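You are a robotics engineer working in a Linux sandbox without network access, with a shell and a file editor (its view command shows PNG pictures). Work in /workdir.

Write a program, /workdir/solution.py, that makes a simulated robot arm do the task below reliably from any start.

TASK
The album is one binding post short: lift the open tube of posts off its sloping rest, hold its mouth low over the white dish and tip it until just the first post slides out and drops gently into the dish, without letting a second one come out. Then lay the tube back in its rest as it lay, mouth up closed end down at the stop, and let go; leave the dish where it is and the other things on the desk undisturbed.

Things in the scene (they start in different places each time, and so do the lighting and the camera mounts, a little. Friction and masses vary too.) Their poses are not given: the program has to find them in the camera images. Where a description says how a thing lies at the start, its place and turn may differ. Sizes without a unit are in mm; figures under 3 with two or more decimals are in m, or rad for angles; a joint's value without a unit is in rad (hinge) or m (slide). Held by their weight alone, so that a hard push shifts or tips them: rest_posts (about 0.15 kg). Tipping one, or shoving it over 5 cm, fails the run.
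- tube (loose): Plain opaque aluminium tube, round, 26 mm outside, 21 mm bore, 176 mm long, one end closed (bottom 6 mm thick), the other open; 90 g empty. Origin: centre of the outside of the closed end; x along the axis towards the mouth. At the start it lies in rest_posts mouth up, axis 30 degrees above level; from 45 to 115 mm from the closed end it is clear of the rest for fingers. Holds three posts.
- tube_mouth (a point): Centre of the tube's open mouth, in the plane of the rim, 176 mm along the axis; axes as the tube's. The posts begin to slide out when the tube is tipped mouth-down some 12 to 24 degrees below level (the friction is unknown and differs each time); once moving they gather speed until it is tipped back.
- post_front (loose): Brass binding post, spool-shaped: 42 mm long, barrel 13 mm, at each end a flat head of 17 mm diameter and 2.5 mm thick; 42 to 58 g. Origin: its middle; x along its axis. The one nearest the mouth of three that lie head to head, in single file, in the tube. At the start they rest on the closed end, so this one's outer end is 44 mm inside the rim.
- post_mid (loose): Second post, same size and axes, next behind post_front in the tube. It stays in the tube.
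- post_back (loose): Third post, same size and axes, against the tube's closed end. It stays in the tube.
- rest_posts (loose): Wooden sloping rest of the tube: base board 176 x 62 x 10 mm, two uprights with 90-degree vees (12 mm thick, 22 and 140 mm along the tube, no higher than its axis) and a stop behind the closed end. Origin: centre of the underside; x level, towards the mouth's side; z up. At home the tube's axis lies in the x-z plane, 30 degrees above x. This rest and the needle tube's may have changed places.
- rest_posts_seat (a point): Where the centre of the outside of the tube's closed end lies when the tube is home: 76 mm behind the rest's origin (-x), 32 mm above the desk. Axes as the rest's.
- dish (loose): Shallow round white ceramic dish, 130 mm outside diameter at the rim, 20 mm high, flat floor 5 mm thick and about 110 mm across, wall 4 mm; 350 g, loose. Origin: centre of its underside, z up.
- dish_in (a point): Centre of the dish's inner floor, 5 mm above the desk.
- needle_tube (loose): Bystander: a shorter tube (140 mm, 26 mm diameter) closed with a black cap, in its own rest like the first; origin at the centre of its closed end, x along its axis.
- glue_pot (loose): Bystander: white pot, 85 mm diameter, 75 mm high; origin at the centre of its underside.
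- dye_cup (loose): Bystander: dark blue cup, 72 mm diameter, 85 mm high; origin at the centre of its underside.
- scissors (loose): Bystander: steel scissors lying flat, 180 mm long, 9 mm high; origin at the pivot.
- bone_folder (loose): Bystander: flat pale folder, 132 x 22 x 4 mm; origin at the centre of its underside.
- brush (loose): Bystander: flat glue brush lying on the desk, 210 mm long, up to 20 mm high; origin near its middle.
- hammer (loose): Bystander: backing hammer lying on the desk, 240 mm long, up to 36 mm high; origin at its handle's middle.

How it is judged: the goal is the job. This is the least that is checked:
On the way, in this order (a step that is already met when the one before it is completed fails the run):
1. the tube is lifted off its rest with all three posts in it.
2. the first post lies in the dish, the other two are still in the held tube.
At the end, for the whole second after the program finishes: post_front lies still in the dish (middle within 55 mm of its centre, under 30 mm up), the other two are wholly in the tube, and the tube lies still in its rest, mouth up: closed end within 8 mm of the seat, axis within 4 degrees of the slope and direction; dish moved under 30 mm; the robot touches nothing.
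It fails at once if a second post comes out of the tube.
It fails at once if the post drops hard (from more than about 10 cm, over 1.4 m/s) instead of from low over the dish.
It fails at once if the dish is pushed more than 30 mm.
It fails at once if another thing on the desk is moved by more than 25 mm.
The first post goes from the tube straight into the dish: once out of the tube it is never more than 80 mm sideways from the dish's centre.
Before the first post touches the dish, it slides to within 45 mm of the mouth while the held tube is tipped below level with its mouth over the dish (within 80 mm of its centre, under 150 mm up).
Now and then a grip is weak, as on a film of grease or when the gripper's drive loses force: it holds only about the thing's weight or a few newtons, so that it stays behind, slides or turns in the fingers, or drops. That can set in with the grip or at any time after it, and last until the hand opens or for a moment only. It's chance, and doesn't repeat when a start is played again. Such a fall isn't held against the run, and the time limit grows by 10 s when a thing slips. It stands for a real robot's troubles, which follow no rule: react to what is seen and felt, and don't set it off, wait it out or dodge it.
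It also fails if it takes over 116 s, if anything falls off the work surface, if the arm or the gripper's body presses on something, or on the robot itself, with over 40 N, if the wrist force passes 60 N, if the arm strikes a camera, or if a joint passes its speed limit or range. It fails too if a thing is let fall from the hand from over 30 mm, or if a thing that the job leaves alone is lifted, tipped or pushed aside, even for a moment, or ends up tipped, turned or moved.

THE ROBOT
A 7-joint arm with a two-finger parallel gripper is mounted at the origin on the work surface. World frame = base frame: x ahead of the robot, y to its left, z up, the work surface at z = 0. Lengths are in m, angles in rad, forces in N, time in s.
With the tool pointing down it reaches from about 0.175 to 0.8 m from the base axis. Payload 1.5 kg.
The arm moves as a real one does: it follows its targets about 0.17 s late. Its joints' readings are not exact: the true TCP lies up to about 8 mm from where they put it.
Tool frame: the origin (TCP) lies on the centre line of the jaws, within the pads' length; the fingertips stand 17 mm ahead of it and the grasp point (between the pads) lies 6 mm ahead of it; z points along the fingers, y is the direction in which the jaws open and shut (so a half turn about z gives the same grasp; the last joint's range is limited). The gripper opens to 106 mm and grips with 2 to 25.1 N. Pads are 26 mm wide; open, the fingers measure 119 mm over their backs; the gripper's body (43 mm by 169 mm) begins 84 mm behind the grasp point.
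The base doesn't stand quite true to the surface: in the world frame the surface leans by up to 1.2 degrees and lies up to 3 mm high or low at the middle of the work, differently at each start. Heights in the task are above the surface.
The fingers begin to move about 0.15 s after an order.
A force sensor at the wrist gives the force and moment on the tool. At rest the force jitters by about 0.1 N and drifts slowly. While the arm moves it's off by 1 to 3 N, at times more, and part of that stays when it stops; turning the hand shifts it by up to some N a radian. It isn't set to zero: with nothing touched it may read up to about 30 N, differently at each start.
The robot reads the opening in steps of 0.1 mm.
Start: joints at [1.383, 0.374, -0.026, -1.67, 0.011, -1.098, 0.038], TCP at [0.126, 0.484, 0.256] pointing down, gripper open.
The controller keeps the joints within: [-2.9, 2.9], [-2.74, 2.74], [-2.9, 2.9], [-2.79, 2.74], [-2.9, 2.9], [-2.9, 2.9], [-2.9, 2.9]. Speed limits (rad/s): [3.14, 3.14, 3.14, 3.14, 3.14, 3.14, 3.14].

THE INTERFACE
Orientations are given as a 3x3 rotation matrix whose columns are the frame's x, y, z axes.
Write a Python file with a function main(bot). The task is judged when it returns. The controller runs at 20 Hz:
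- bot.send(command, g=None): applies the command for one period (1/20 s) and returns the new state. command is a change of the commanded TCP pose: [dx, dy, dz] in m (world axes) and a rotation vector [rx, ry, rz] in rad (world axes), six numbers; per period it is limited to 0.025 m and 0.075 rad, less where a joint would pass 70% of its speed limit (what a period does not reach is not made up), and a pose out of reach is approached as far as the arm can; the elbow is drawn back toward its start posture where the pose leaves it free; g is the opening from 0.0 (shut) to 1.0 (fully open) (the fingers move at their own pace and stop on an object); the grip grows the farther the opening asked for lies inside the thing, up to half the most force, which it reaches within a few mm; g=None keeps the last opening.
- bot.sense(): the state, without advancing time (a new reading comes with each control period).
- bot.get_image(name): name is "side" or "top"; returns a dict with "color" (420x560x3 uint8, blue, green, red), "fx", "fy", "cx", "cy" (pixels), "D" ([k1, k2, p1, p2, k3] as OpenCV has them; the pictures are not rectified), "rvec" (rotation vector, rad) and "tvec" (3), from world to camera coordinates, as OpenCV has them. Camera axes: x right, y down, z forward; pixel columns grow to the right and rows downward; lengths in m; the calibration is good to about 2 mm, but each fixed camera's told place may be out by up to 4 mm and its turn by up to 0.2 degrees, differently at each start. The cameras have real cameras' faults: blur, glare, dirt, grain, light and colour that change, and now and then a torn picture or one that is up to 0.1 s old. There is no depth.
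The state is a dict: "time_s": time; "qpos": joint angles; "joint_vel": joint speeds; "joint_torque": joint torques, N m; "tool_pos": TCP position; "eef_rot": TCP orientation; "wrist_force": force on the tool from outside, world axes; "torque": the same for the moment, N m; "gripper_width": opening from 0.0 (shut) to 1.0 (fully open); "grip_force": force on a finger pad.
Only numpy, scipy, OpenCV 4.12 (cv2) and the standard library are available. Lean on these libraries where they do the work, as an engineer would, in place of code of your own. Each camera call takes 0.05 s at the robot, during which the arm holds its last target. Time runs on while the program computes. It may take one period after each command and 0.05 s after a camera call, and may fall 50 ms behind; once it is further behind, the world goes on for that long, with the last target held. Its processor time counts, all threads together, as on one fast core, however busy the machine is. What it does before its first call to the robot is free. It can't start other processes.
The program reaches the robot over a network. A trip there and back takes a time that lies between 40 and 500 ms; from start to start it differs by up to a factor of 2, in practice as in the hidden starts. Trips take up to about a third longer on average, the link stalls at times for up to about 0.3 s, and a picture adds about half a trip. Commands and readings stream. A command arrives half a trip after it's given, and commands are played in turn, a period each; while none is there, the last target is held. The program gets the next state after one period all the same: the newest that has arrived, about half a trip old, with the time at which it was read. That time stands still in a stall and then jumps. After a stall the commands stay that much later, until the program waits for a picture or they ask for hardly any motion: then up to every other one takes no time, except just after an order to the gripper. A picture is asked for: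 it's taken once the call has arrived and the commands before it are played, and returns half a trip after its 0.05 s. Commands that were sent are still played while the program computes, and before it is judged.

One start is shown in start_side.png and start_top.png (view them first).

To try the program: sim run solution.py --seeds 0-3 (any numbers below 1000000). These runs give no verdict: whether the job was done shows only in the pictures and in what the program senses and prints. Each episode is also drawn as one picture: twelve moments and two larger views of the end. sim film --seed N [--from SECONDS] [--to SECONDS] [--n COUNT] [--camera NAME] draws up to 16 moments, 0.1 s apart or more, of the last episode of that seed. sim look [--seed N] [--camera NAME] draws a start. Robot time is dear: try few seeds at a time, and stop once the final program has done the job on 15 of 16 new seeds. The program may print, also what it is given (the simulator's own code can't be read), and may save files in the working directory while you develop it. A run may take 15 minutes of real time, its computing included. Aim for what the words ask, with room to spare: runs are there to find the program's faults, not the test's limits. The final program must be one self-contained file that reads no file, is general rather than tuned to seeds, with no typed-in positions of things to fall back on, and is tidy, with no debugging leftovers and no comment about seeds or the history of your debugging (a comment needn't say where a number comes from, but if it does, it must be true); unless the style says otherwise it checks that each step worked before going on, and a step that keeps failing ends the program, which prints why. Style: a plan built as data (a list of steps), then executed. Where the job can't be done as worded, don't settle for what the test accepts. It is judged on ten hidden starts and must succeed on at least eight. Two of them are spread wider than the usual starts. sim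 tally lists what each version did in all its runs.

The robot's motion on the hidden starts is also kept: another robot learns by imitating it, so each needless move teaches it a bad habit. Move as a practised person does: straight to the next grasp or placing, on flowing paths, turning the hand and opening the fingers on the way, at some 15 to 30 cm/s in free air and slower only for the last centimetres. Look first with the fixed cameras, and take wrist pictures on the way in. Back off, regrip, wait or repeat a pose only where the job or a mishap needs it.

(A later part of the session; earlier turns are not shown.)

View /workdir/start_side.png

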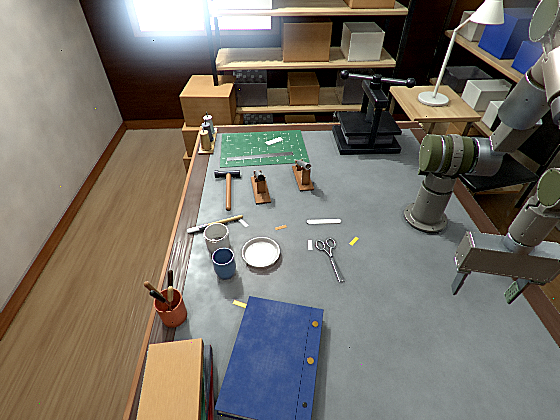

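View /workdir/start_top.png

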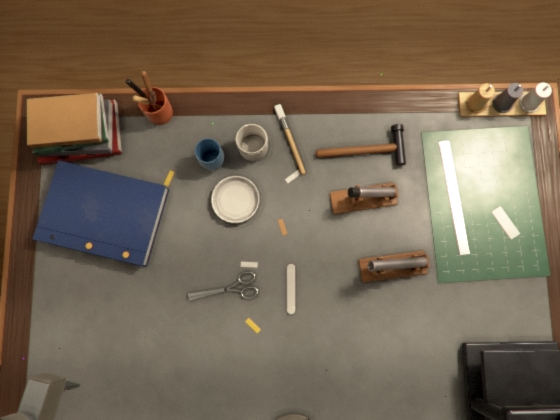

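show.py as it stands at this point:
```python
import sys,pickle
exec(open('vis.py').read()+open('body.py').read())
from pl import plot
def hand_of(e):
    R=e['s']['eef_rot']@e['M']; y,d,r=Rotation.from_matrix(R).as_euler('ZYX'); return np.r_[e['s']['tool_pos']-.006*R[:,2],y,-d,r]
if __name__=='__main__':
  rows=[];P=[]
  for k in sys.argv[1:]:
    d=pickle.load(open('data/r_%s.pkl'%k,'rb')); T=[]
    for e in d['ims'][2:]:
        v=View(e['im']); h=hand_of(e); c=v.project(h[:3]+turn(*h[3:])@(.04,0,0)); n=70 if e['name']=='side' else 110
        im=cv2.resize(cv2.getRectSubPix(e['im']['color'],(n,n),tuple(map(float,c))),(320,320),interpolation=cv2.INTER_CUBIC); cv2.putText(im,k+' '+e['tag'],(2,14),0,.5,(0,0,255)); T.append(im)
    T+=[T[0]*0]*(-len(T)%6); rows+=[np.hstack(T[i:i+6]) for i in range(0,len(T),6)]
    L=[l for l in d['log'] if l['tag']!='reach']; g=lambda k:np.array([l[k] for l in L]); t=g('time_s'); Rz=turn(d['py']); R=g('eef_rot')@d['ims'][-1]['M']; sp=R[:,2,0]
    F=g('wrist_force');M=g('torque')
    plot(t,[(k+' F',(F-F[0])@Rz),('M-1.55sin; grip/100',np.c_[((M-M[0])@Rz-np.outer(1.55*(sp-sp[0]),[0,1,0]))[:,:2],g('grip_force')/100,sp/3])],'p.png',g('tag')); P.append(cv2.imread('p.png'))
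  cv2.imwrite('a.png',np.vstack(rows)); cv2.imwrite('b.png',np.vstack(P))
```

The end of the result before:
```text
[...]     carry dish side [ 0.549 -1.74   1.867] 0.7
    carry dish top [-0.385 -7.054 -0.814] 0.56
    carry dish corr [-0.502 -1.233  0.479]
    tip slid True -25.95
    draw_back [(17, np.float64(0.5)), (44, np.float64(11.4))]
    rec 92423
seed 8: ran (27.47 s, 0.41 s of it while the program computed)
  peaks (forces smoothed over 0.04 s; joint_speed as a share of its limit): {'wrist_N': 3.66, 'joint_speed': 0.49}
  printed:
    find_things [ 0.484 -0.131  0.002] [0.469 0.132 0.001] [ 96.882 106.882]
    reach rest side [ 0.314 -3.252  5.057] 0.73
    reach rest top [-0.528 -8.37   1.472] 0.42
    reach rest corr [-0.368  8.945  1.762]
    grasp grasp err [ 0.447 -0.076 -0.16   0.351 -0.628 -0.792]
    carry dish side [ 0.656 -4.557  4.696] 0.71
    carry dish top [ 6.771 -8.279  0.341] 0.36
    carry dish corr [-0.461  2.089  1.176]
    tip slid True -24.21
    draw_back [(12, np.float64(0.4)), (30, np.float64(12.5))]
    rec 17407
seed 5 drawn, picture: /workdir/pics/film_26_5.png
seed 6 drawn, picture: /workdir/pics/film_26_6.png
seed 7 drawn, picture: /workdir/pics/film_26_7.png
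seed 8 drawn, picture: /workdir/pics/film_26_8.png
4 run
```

```bash
cd /workdir; python3 - <<'E'
s=open('show.py').read()
s=s.replace("for e in d['ims'][2:]:","for e in [e for e in d['ims'][2:] if e['name']=='side']:")
open('show.py','w').write(s)
E
python3 show.py 14457 17128 08559 21079 92423 17407
```

View /workdir/a.png

View /workdir/b.png

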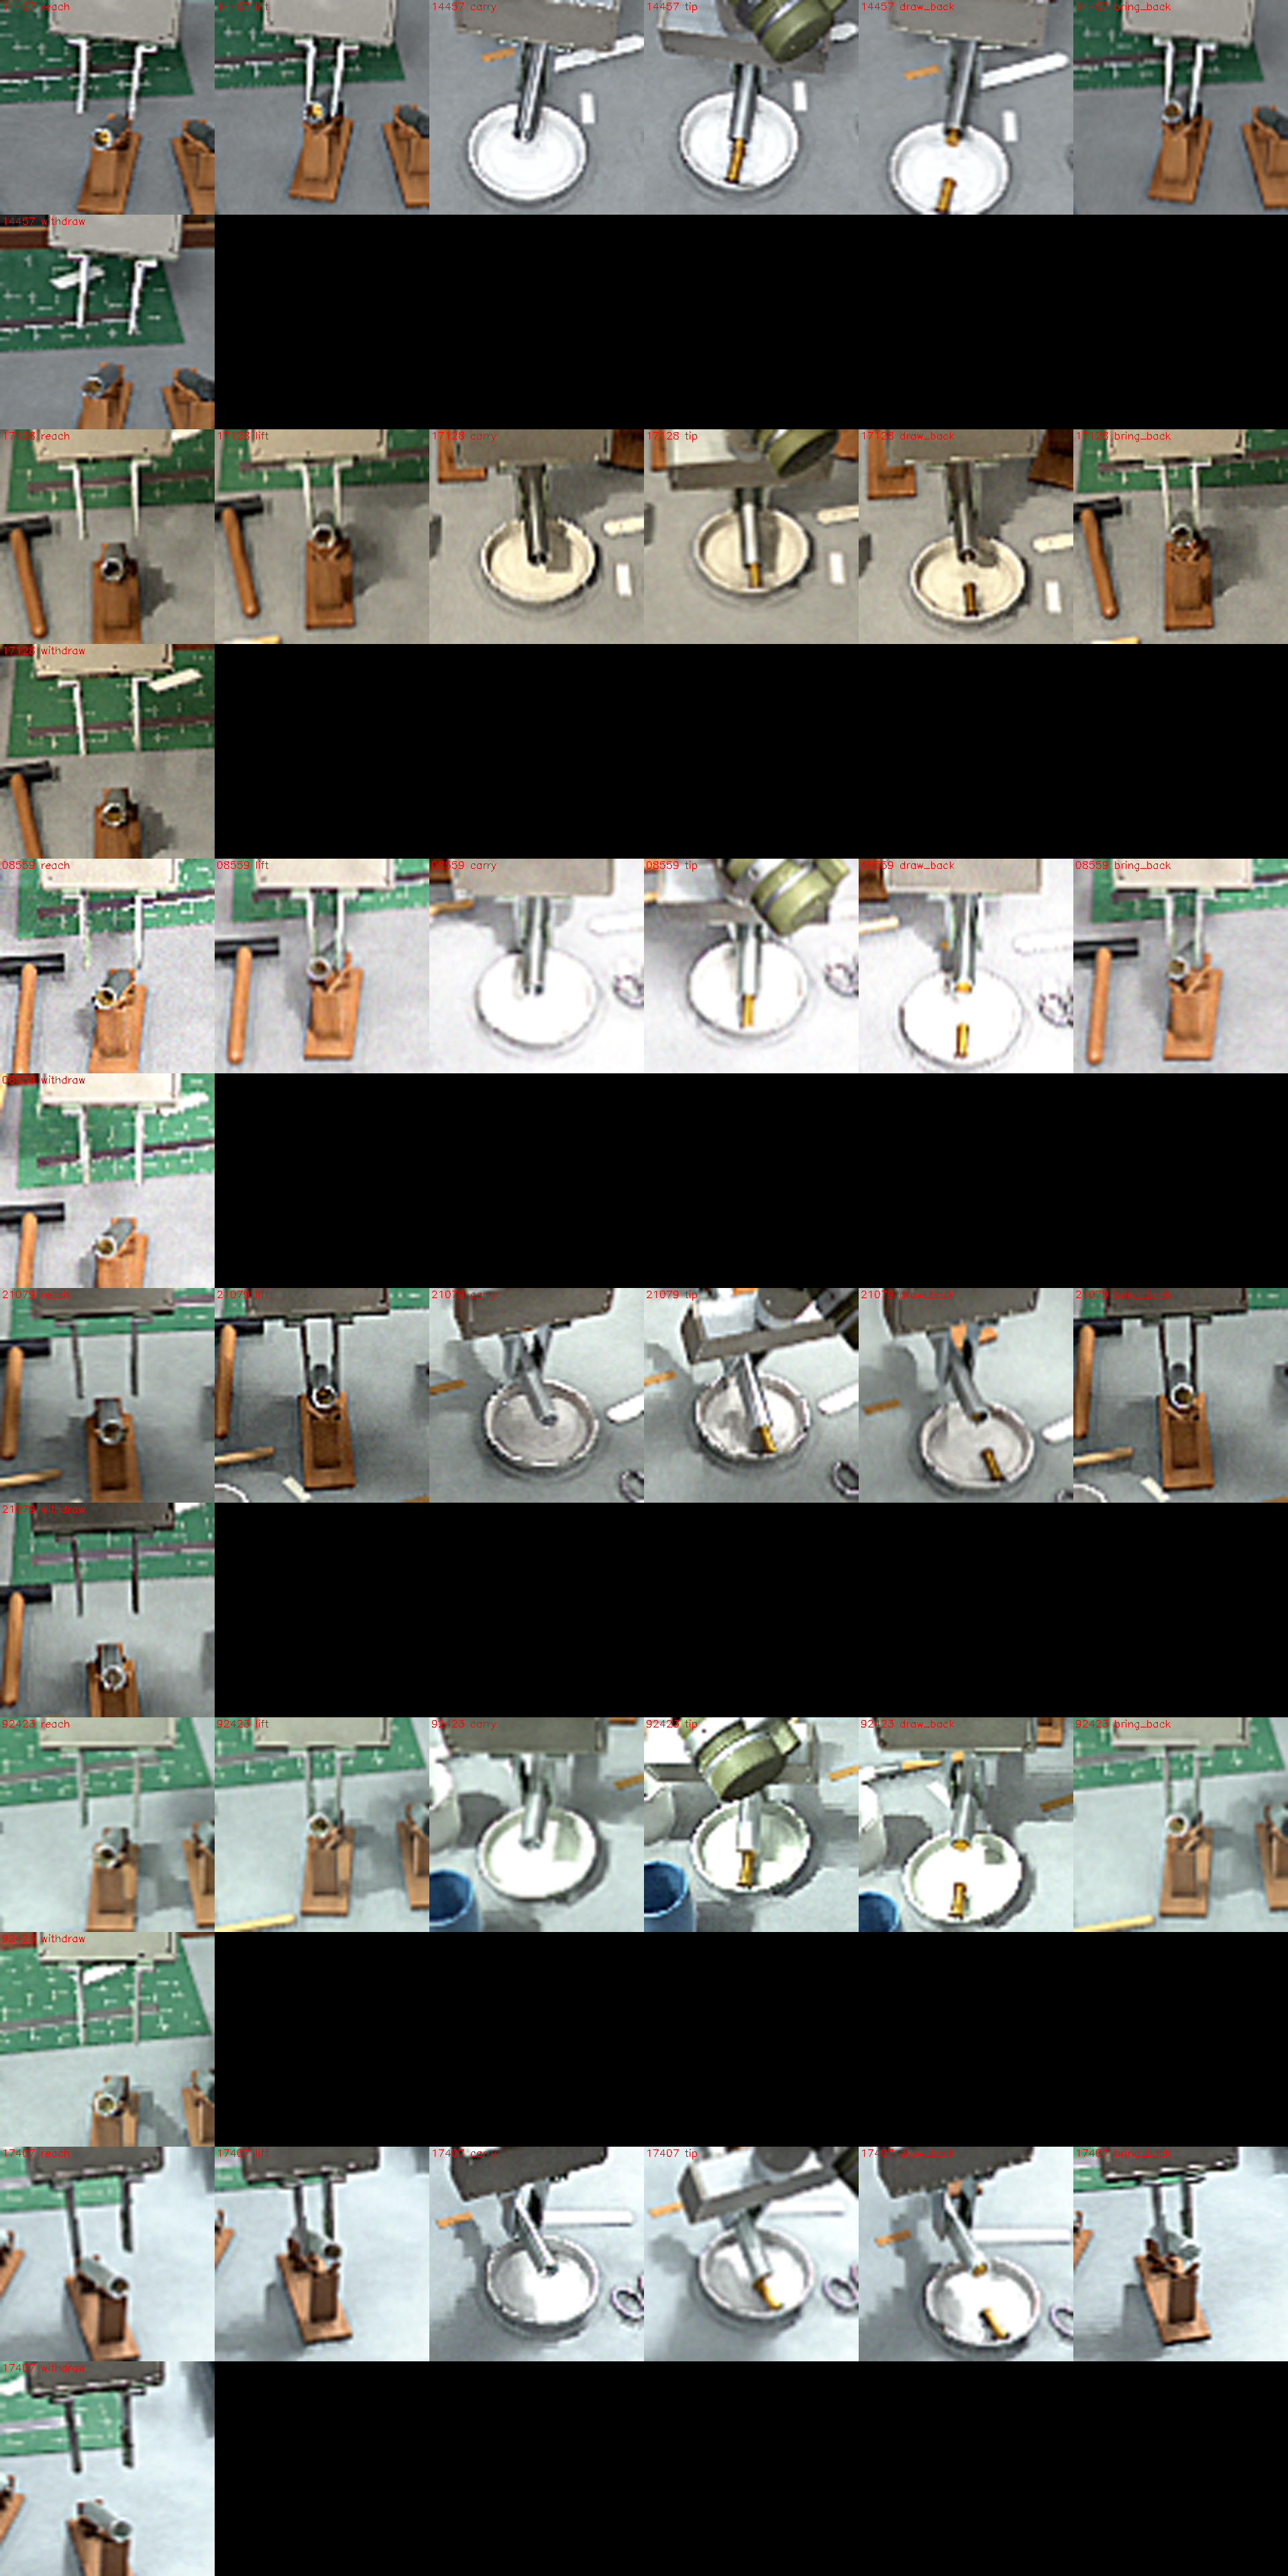

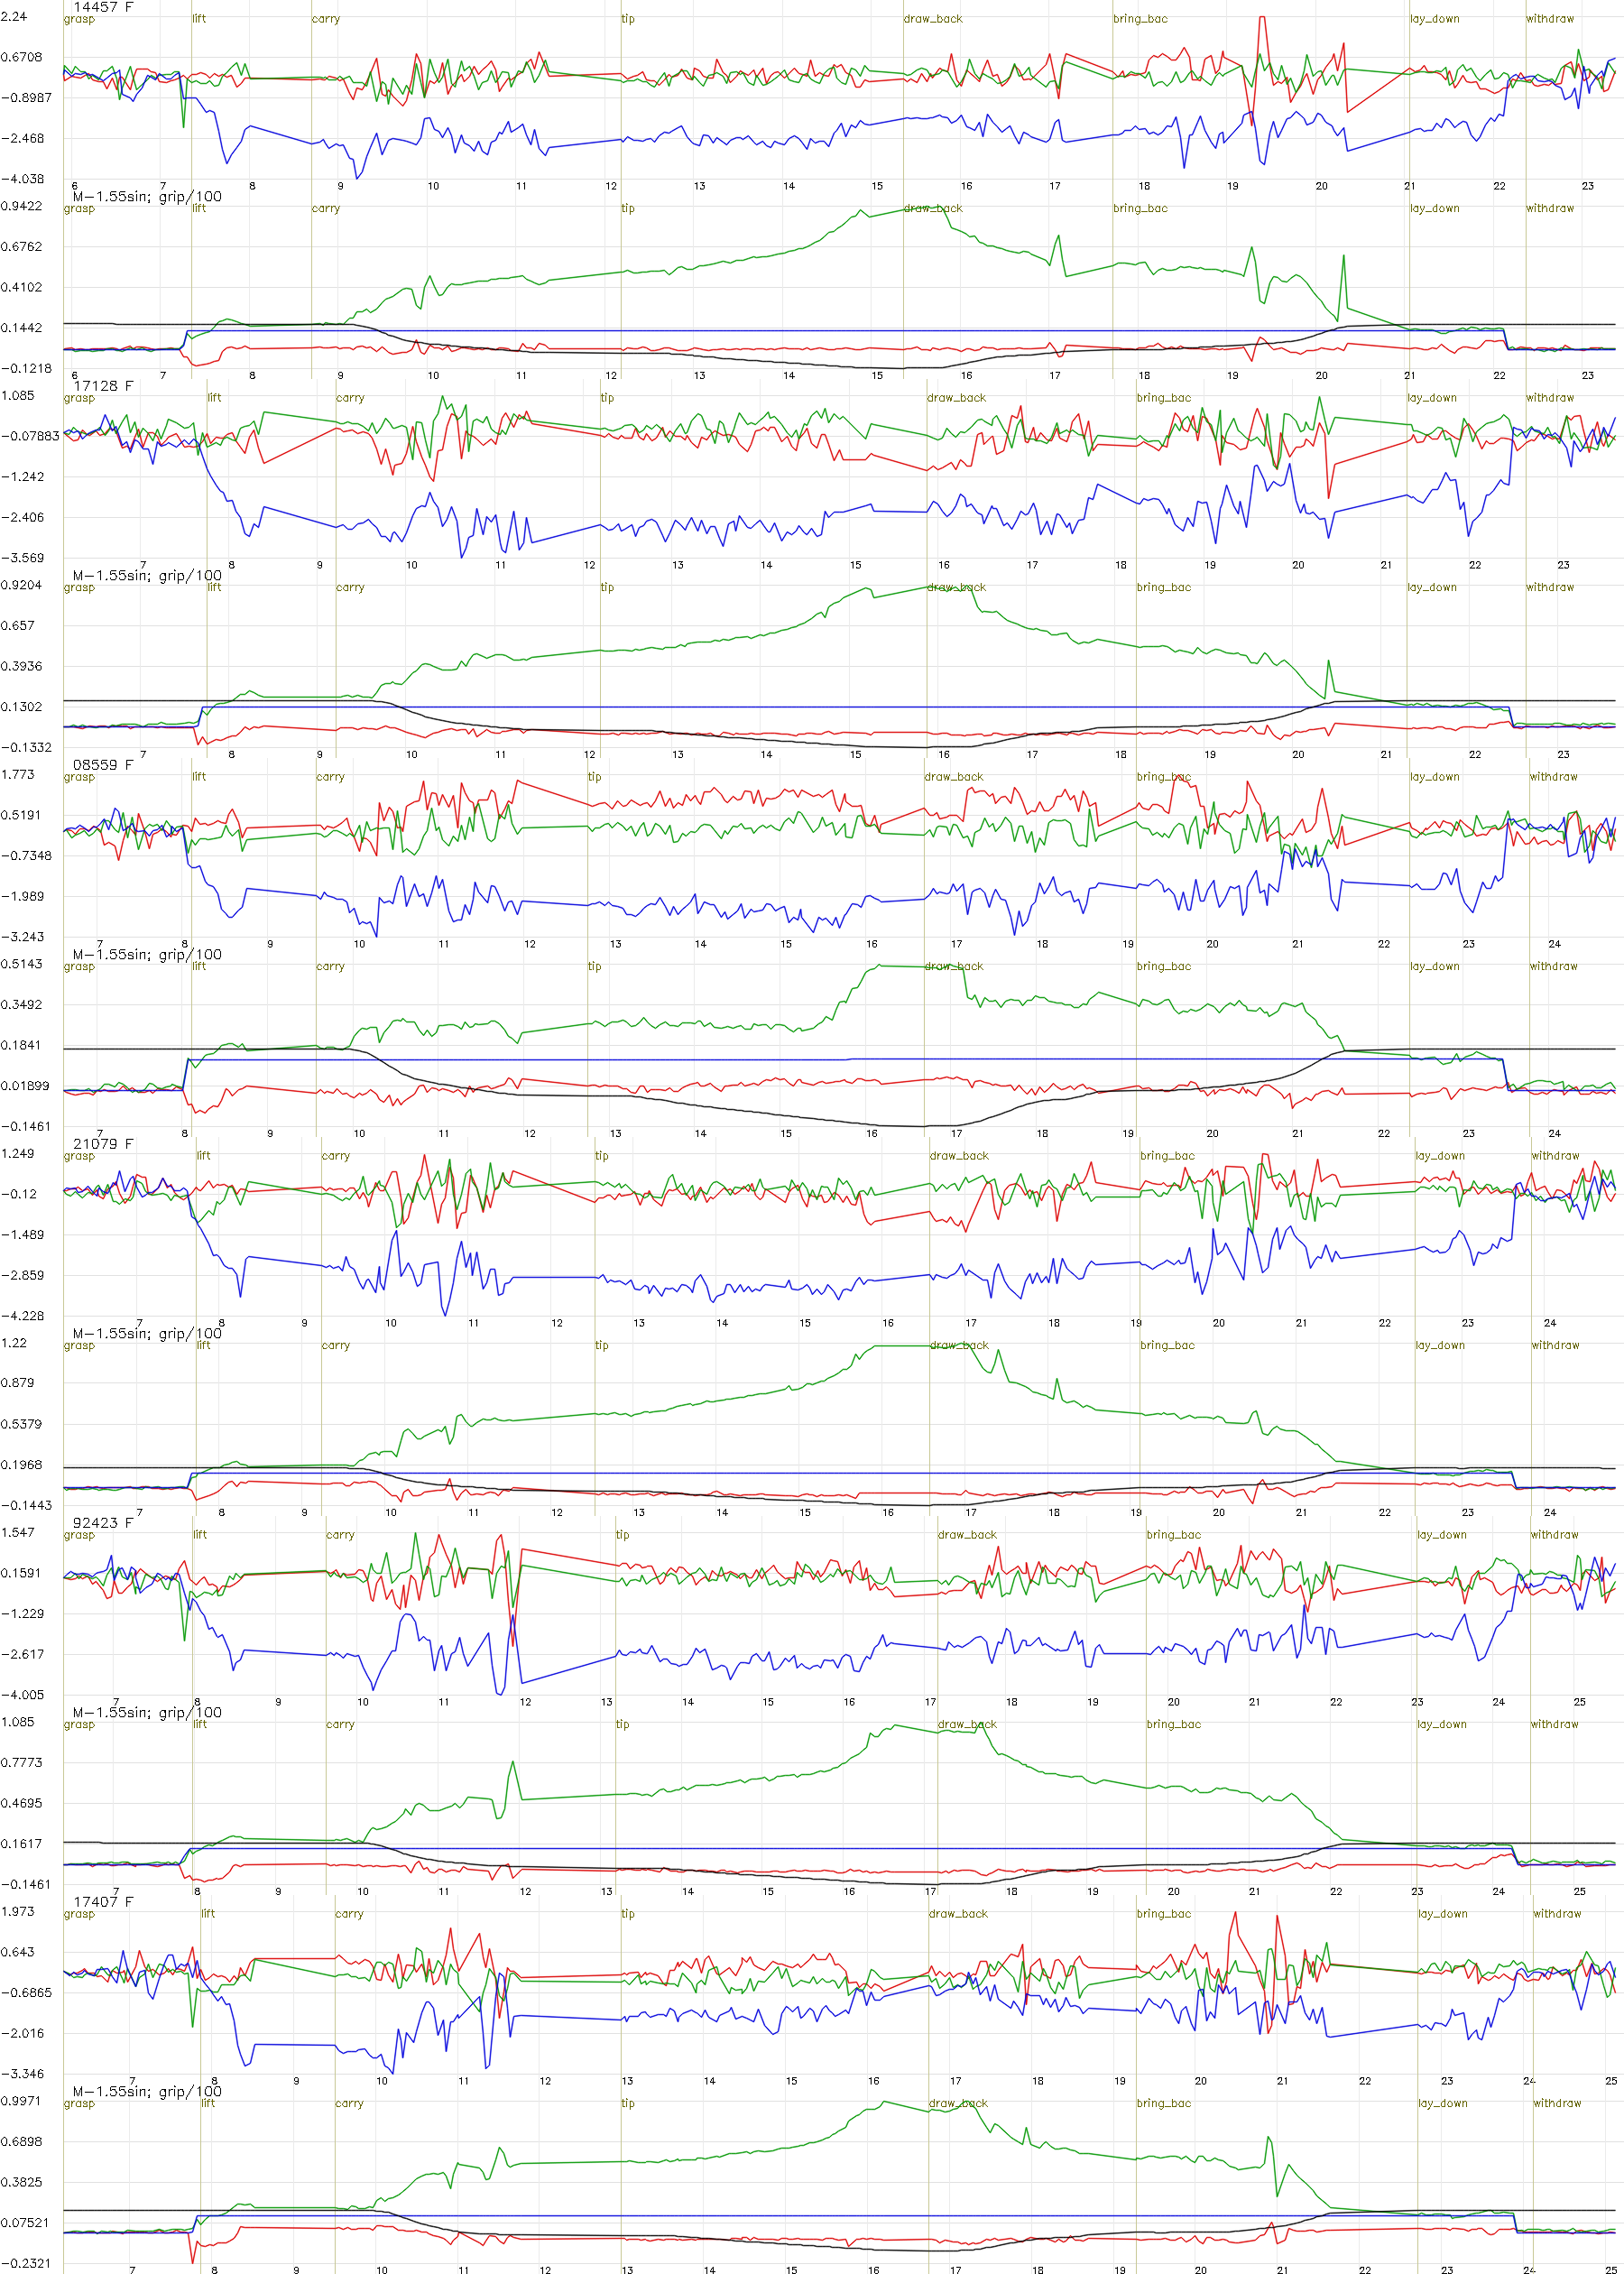

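```bash
cd /workdir; cat > t12.py <<'E'
from show import *
import glob,time
np.set_printoptions(precision=1,suppress=True,linewidth=200)
prof=[]
def V(d,tag,site,S):
    o=[]
    for e in d['ims']:
        if e['tag']==tag:
            v=View(e['im']); h=hand_of(e); h[:3]+=S.shift(site,e['name']); o.append((v,v.gradients(),h))
    return o
disc=np.vstack([ring(np.zeros(3),np.array([1.,0,0]),r,n) for r,n in((.004,6),(.008,12),(.0115,18),(.014,20))])
for f in sorted(glob.glob('data/r_*')):
    d=pickle.load(open(f,'rb')); S=Survey(); S.rows=d['rows']
    e=d['ims'][2]; v=View(e['im']); h=hand_of(e); h[:3]+=fit_hand(v,h)[0]
    y=np.arange(-.05,.0501,.0005); P=grid([.013],y,np.arange(0,.06,.004)).reshape(len(y),-1,3); p=v.sample(v.img.mean(2),P@turn(*h[3:]).T+h[:3]).mean(1); p=abs(p-np.median(p))**2
    c=[np.sum((p*y)[m])/np.sum(p[m]) for m in(abs(y+.033)<.008,abs(y-.033)<.008)]
    L=[l for l in d['log'] if l['tag'] in('grasp','lift')]; i=[l['grip_force']>8 for l in L].index(True); Rz=turn(d['ry'])
    print(f[7:12],'fingers',np.array(c)*1e3,round(np.mean(c)*1e3,1),'Mx',np.array([(l['torque']-L[i-6]['torque'])@Rz[:,0] for l in L[i-2:i+12]])*100)
    x=S.solve(); ref={}
    for e in d['ims'][2:4]:
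        v=View(e['im']); m=x['rest','thing']+x['rest',e['name']]+Rz@(SEAT+TUBE_LEN*REST_AXIS); ref[e['name']]=v.sample(v.img.mean(2),(disc@turn(d['ry'],SLOPE).T+m)[None])[0]
    for tag,site in(('lift','rest'),('carry','dish'),('bring_back','rest')):
        W=V(d,tag,site,S); H=grid(np.arange(.071,.121,.003),np.arange(-15,70,1.5)); H=np.c_[H[:,0],.002+np.minimum(H[:,1],0)*.001,deg(np.maximum(H[:,1],0))]
        t0=time.time(); sc=sum(tube_contrast(v,g,h,H) for v,g,h in W); t0=time.time()-t0
        near=(abs(H[:,0]-.095)<.004)&(H[:,1]>-.003)&(H[:,2]<deg(3.1)); s=''
        if site=='rest':
            G=grid(np.arange(-.02,.0201,.001),[0],np.arange(-.02,.0201,.001)); tot=0
            for (v,g,h),n in zip(W,('side','top')):
                a=v.sample(v.img.mean(2),(G[:,None]+disc+(.081,0,.002))@turn(*h[3:]).T+h[:3]); a-=a.mean(1,keepdims=True); r=ref[n]-ref[n].mean(); tot=tot+a@r/np.linalg.norm(a,axis=1)/np.linalg.norm(r)/2
            s='ncc %s %.2f rival %.2f'%(G[tot.argmax()][[0,2]]*1e3,tot.max(),tot[np.linalg.norm(G-G[tot.argmax()],axis=1)>.007].max())
        print('     ',tag,H[sc.argmax()]*(1e3,1e3,57.3),sc.max().round(1),sc[near].max().round(1),round(t0,2),s)
E
python3 t12.py
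```

```text
08559 fingers [-34.6  34.3] -0.1 Mx [ 1.2  0.2 -6.2 -5.8 -9.5 -8.5 -9.4 -7.9 -6.6 -6.9 -4.3  0.4 -0.4 -2.5]
      lift [107.    0.5   0. ] 47.4 29.7 0.08 ncc [-1. -1.] 0.84 rival 0.58
      carry [98.  2.  0.] 52.4 52.4 0.07 
      bring_back [101.    0.5   0. ] 52.3 47.3 0.08 ncc [1. 2.] 0.80 rival 0.50
14457 fingers [-33.2  36.4] 1.6 Mx [  0.1  -5.3  -5.3 -10.  -10.8 -10.4  -9.6  -9.3  -8.3  -7.5  -1.7   0.8   1.6  -0.1]
      lift [110.   -2.5   0. ] 51.4 32.4 0.07 ncc [-1.  0.] 0.82 rival 0.65
      carry [95.   2.   1.5] 36.7 36.7 0.07 
      bring_back [107.   2.   0.] 54.0 34.1 0.07 ncc [0. 1.] 0.72 rival 0.65
17128 fingers [-33.3  36.7] 1.7 Mx [  0.1 -11.2  -5.8 -10.4  -9.3  -7.9  -8.4  -7.5  -6.8  -5.5  -5.2  -3.1   0.4  -1.2]
      lift [104.  -1.   0.] 55.6 55.3 0.07 ncc [-1. -1.] 0.89 rival 0.60
      carry [104.  -7.   0.] 45.6 45.5 0.07 
      bring_back [98.  2.  0.] 57.0 57.0 0.07 ncc [0. 1.] 0.89 rival 0.59
17407 fingers [-33.6  33.8] 0.1 Mx [ -0.3 -23.1  -7.5 -10.3 -11.8 -10.9 -11.3  -9.6  -9.6  -9.9  -9.1  -7.7  -3.9   0.8]
      lift [92.   2.   1.5] 45.6 45.6 0.07 ncc [16.  2.] 0.84 rival 0.80
      carry [101.    0.5   0. ] 38.3 35.1 0.07 
      bring_back [95.  2.  0.] 45.6 45.6 0.07 ncc [14.  1.] 0.77 rival 0.76
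21079 fingers [-34.9  32.6] -1.1 Mx [ -0.1   0.2  -3.  -11.5 -10.7 -10.2  -8.5  -7.   -5.4  -4.6  -0.7   1.9   2.3  -2. ]
      lift [98.   0.5  0. ] 53.4 53.4 0.07 ncc [0. 0.] 0.74 rival 0.51
      carry [95.  2.  0.] 30.2 30.2 0.07 
      bring_back [98.   0.5  0. ] 44.3 44.3 0.07 ncc [1. 1.] 0.67 rival 0.43
22183 fingers [-35.7  32.9] -1.4 Mx [  0.1 -17.6 -10.9  -7.9  -8.4 -10.5  -4.   -1.5  -0.4  -2.1  -2.8  -0.8  -5.8  -9.3]
      lift [101.  -7.   0.] 50.7 38.4 0.07 ncc [ -5. -10.] 0.84 rival 0.62
      carry [104.   -8.5   0. ] 40.3 25.6 0.07 
      bring_back [104.   -8.5   0. ] 58.7 47.1 0.07 ncc [-6. -9.] 0.83 rival 0.61
26131 fingers [-33.9  34.5] 0.3 Mx [ -0.9 -17.6 -10.2 -11.7 -11.9 -12.4 -11.2 -11.  -10.2  -9.2  -2.9  -0.7  -1.6  -2.7]
      lift [89.  2.  0.] 28.2 21.4 0.07 ncc [-1. -1.] 0.69 rival 0.46
      carry [95.   0.5  0. ] 37.3 37.3 0.07 
      bring_back [95.  2.  0.] 38.1 38.1 0.08 ncc [-1.  1.] 0.70 rival 0.44
92423 fingers [-31.4  33.1] 0.8 Mx [ -0.9 -10.9  -9.3 -12.6 -11.9 -12.7 -13.5 -12.2 -12.6 -10.8 -11.9 -11.3  -6.1  -1.3]
      lift [101.    0.5   0. ] 48.5 48.2 0.07 ncc [-1. -1.] 0.90 rival 0.60
      carry [101.   2.   6.] 48.9 28.0 0.07 
      bring_back [95.  2.  0.] 48.2 48.2 0.07 ncc [0. 1.] 0.84 rival 0.54
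94830 fingers [-34.7  34.3] -0.2 Mx [ -0.8  -0.8  -5.6  -7.4  -8.   -9.1  -9.8 -10.2  -9.5 -10.2  -8.8  -7.2  -3.7  -2.7]
      lift [110.  -1.   0.] 54.6 49.5 0.07 ncc [-1. -1.] 0.73 rival 0.51
      carry [95. -7.  0.] 35.0 32.1 0.07 
      bring_back [107.    0.5   0. ] 56.7 51.1 0.07 ncc [-1.  1.] 0.75 rival 0.49
```

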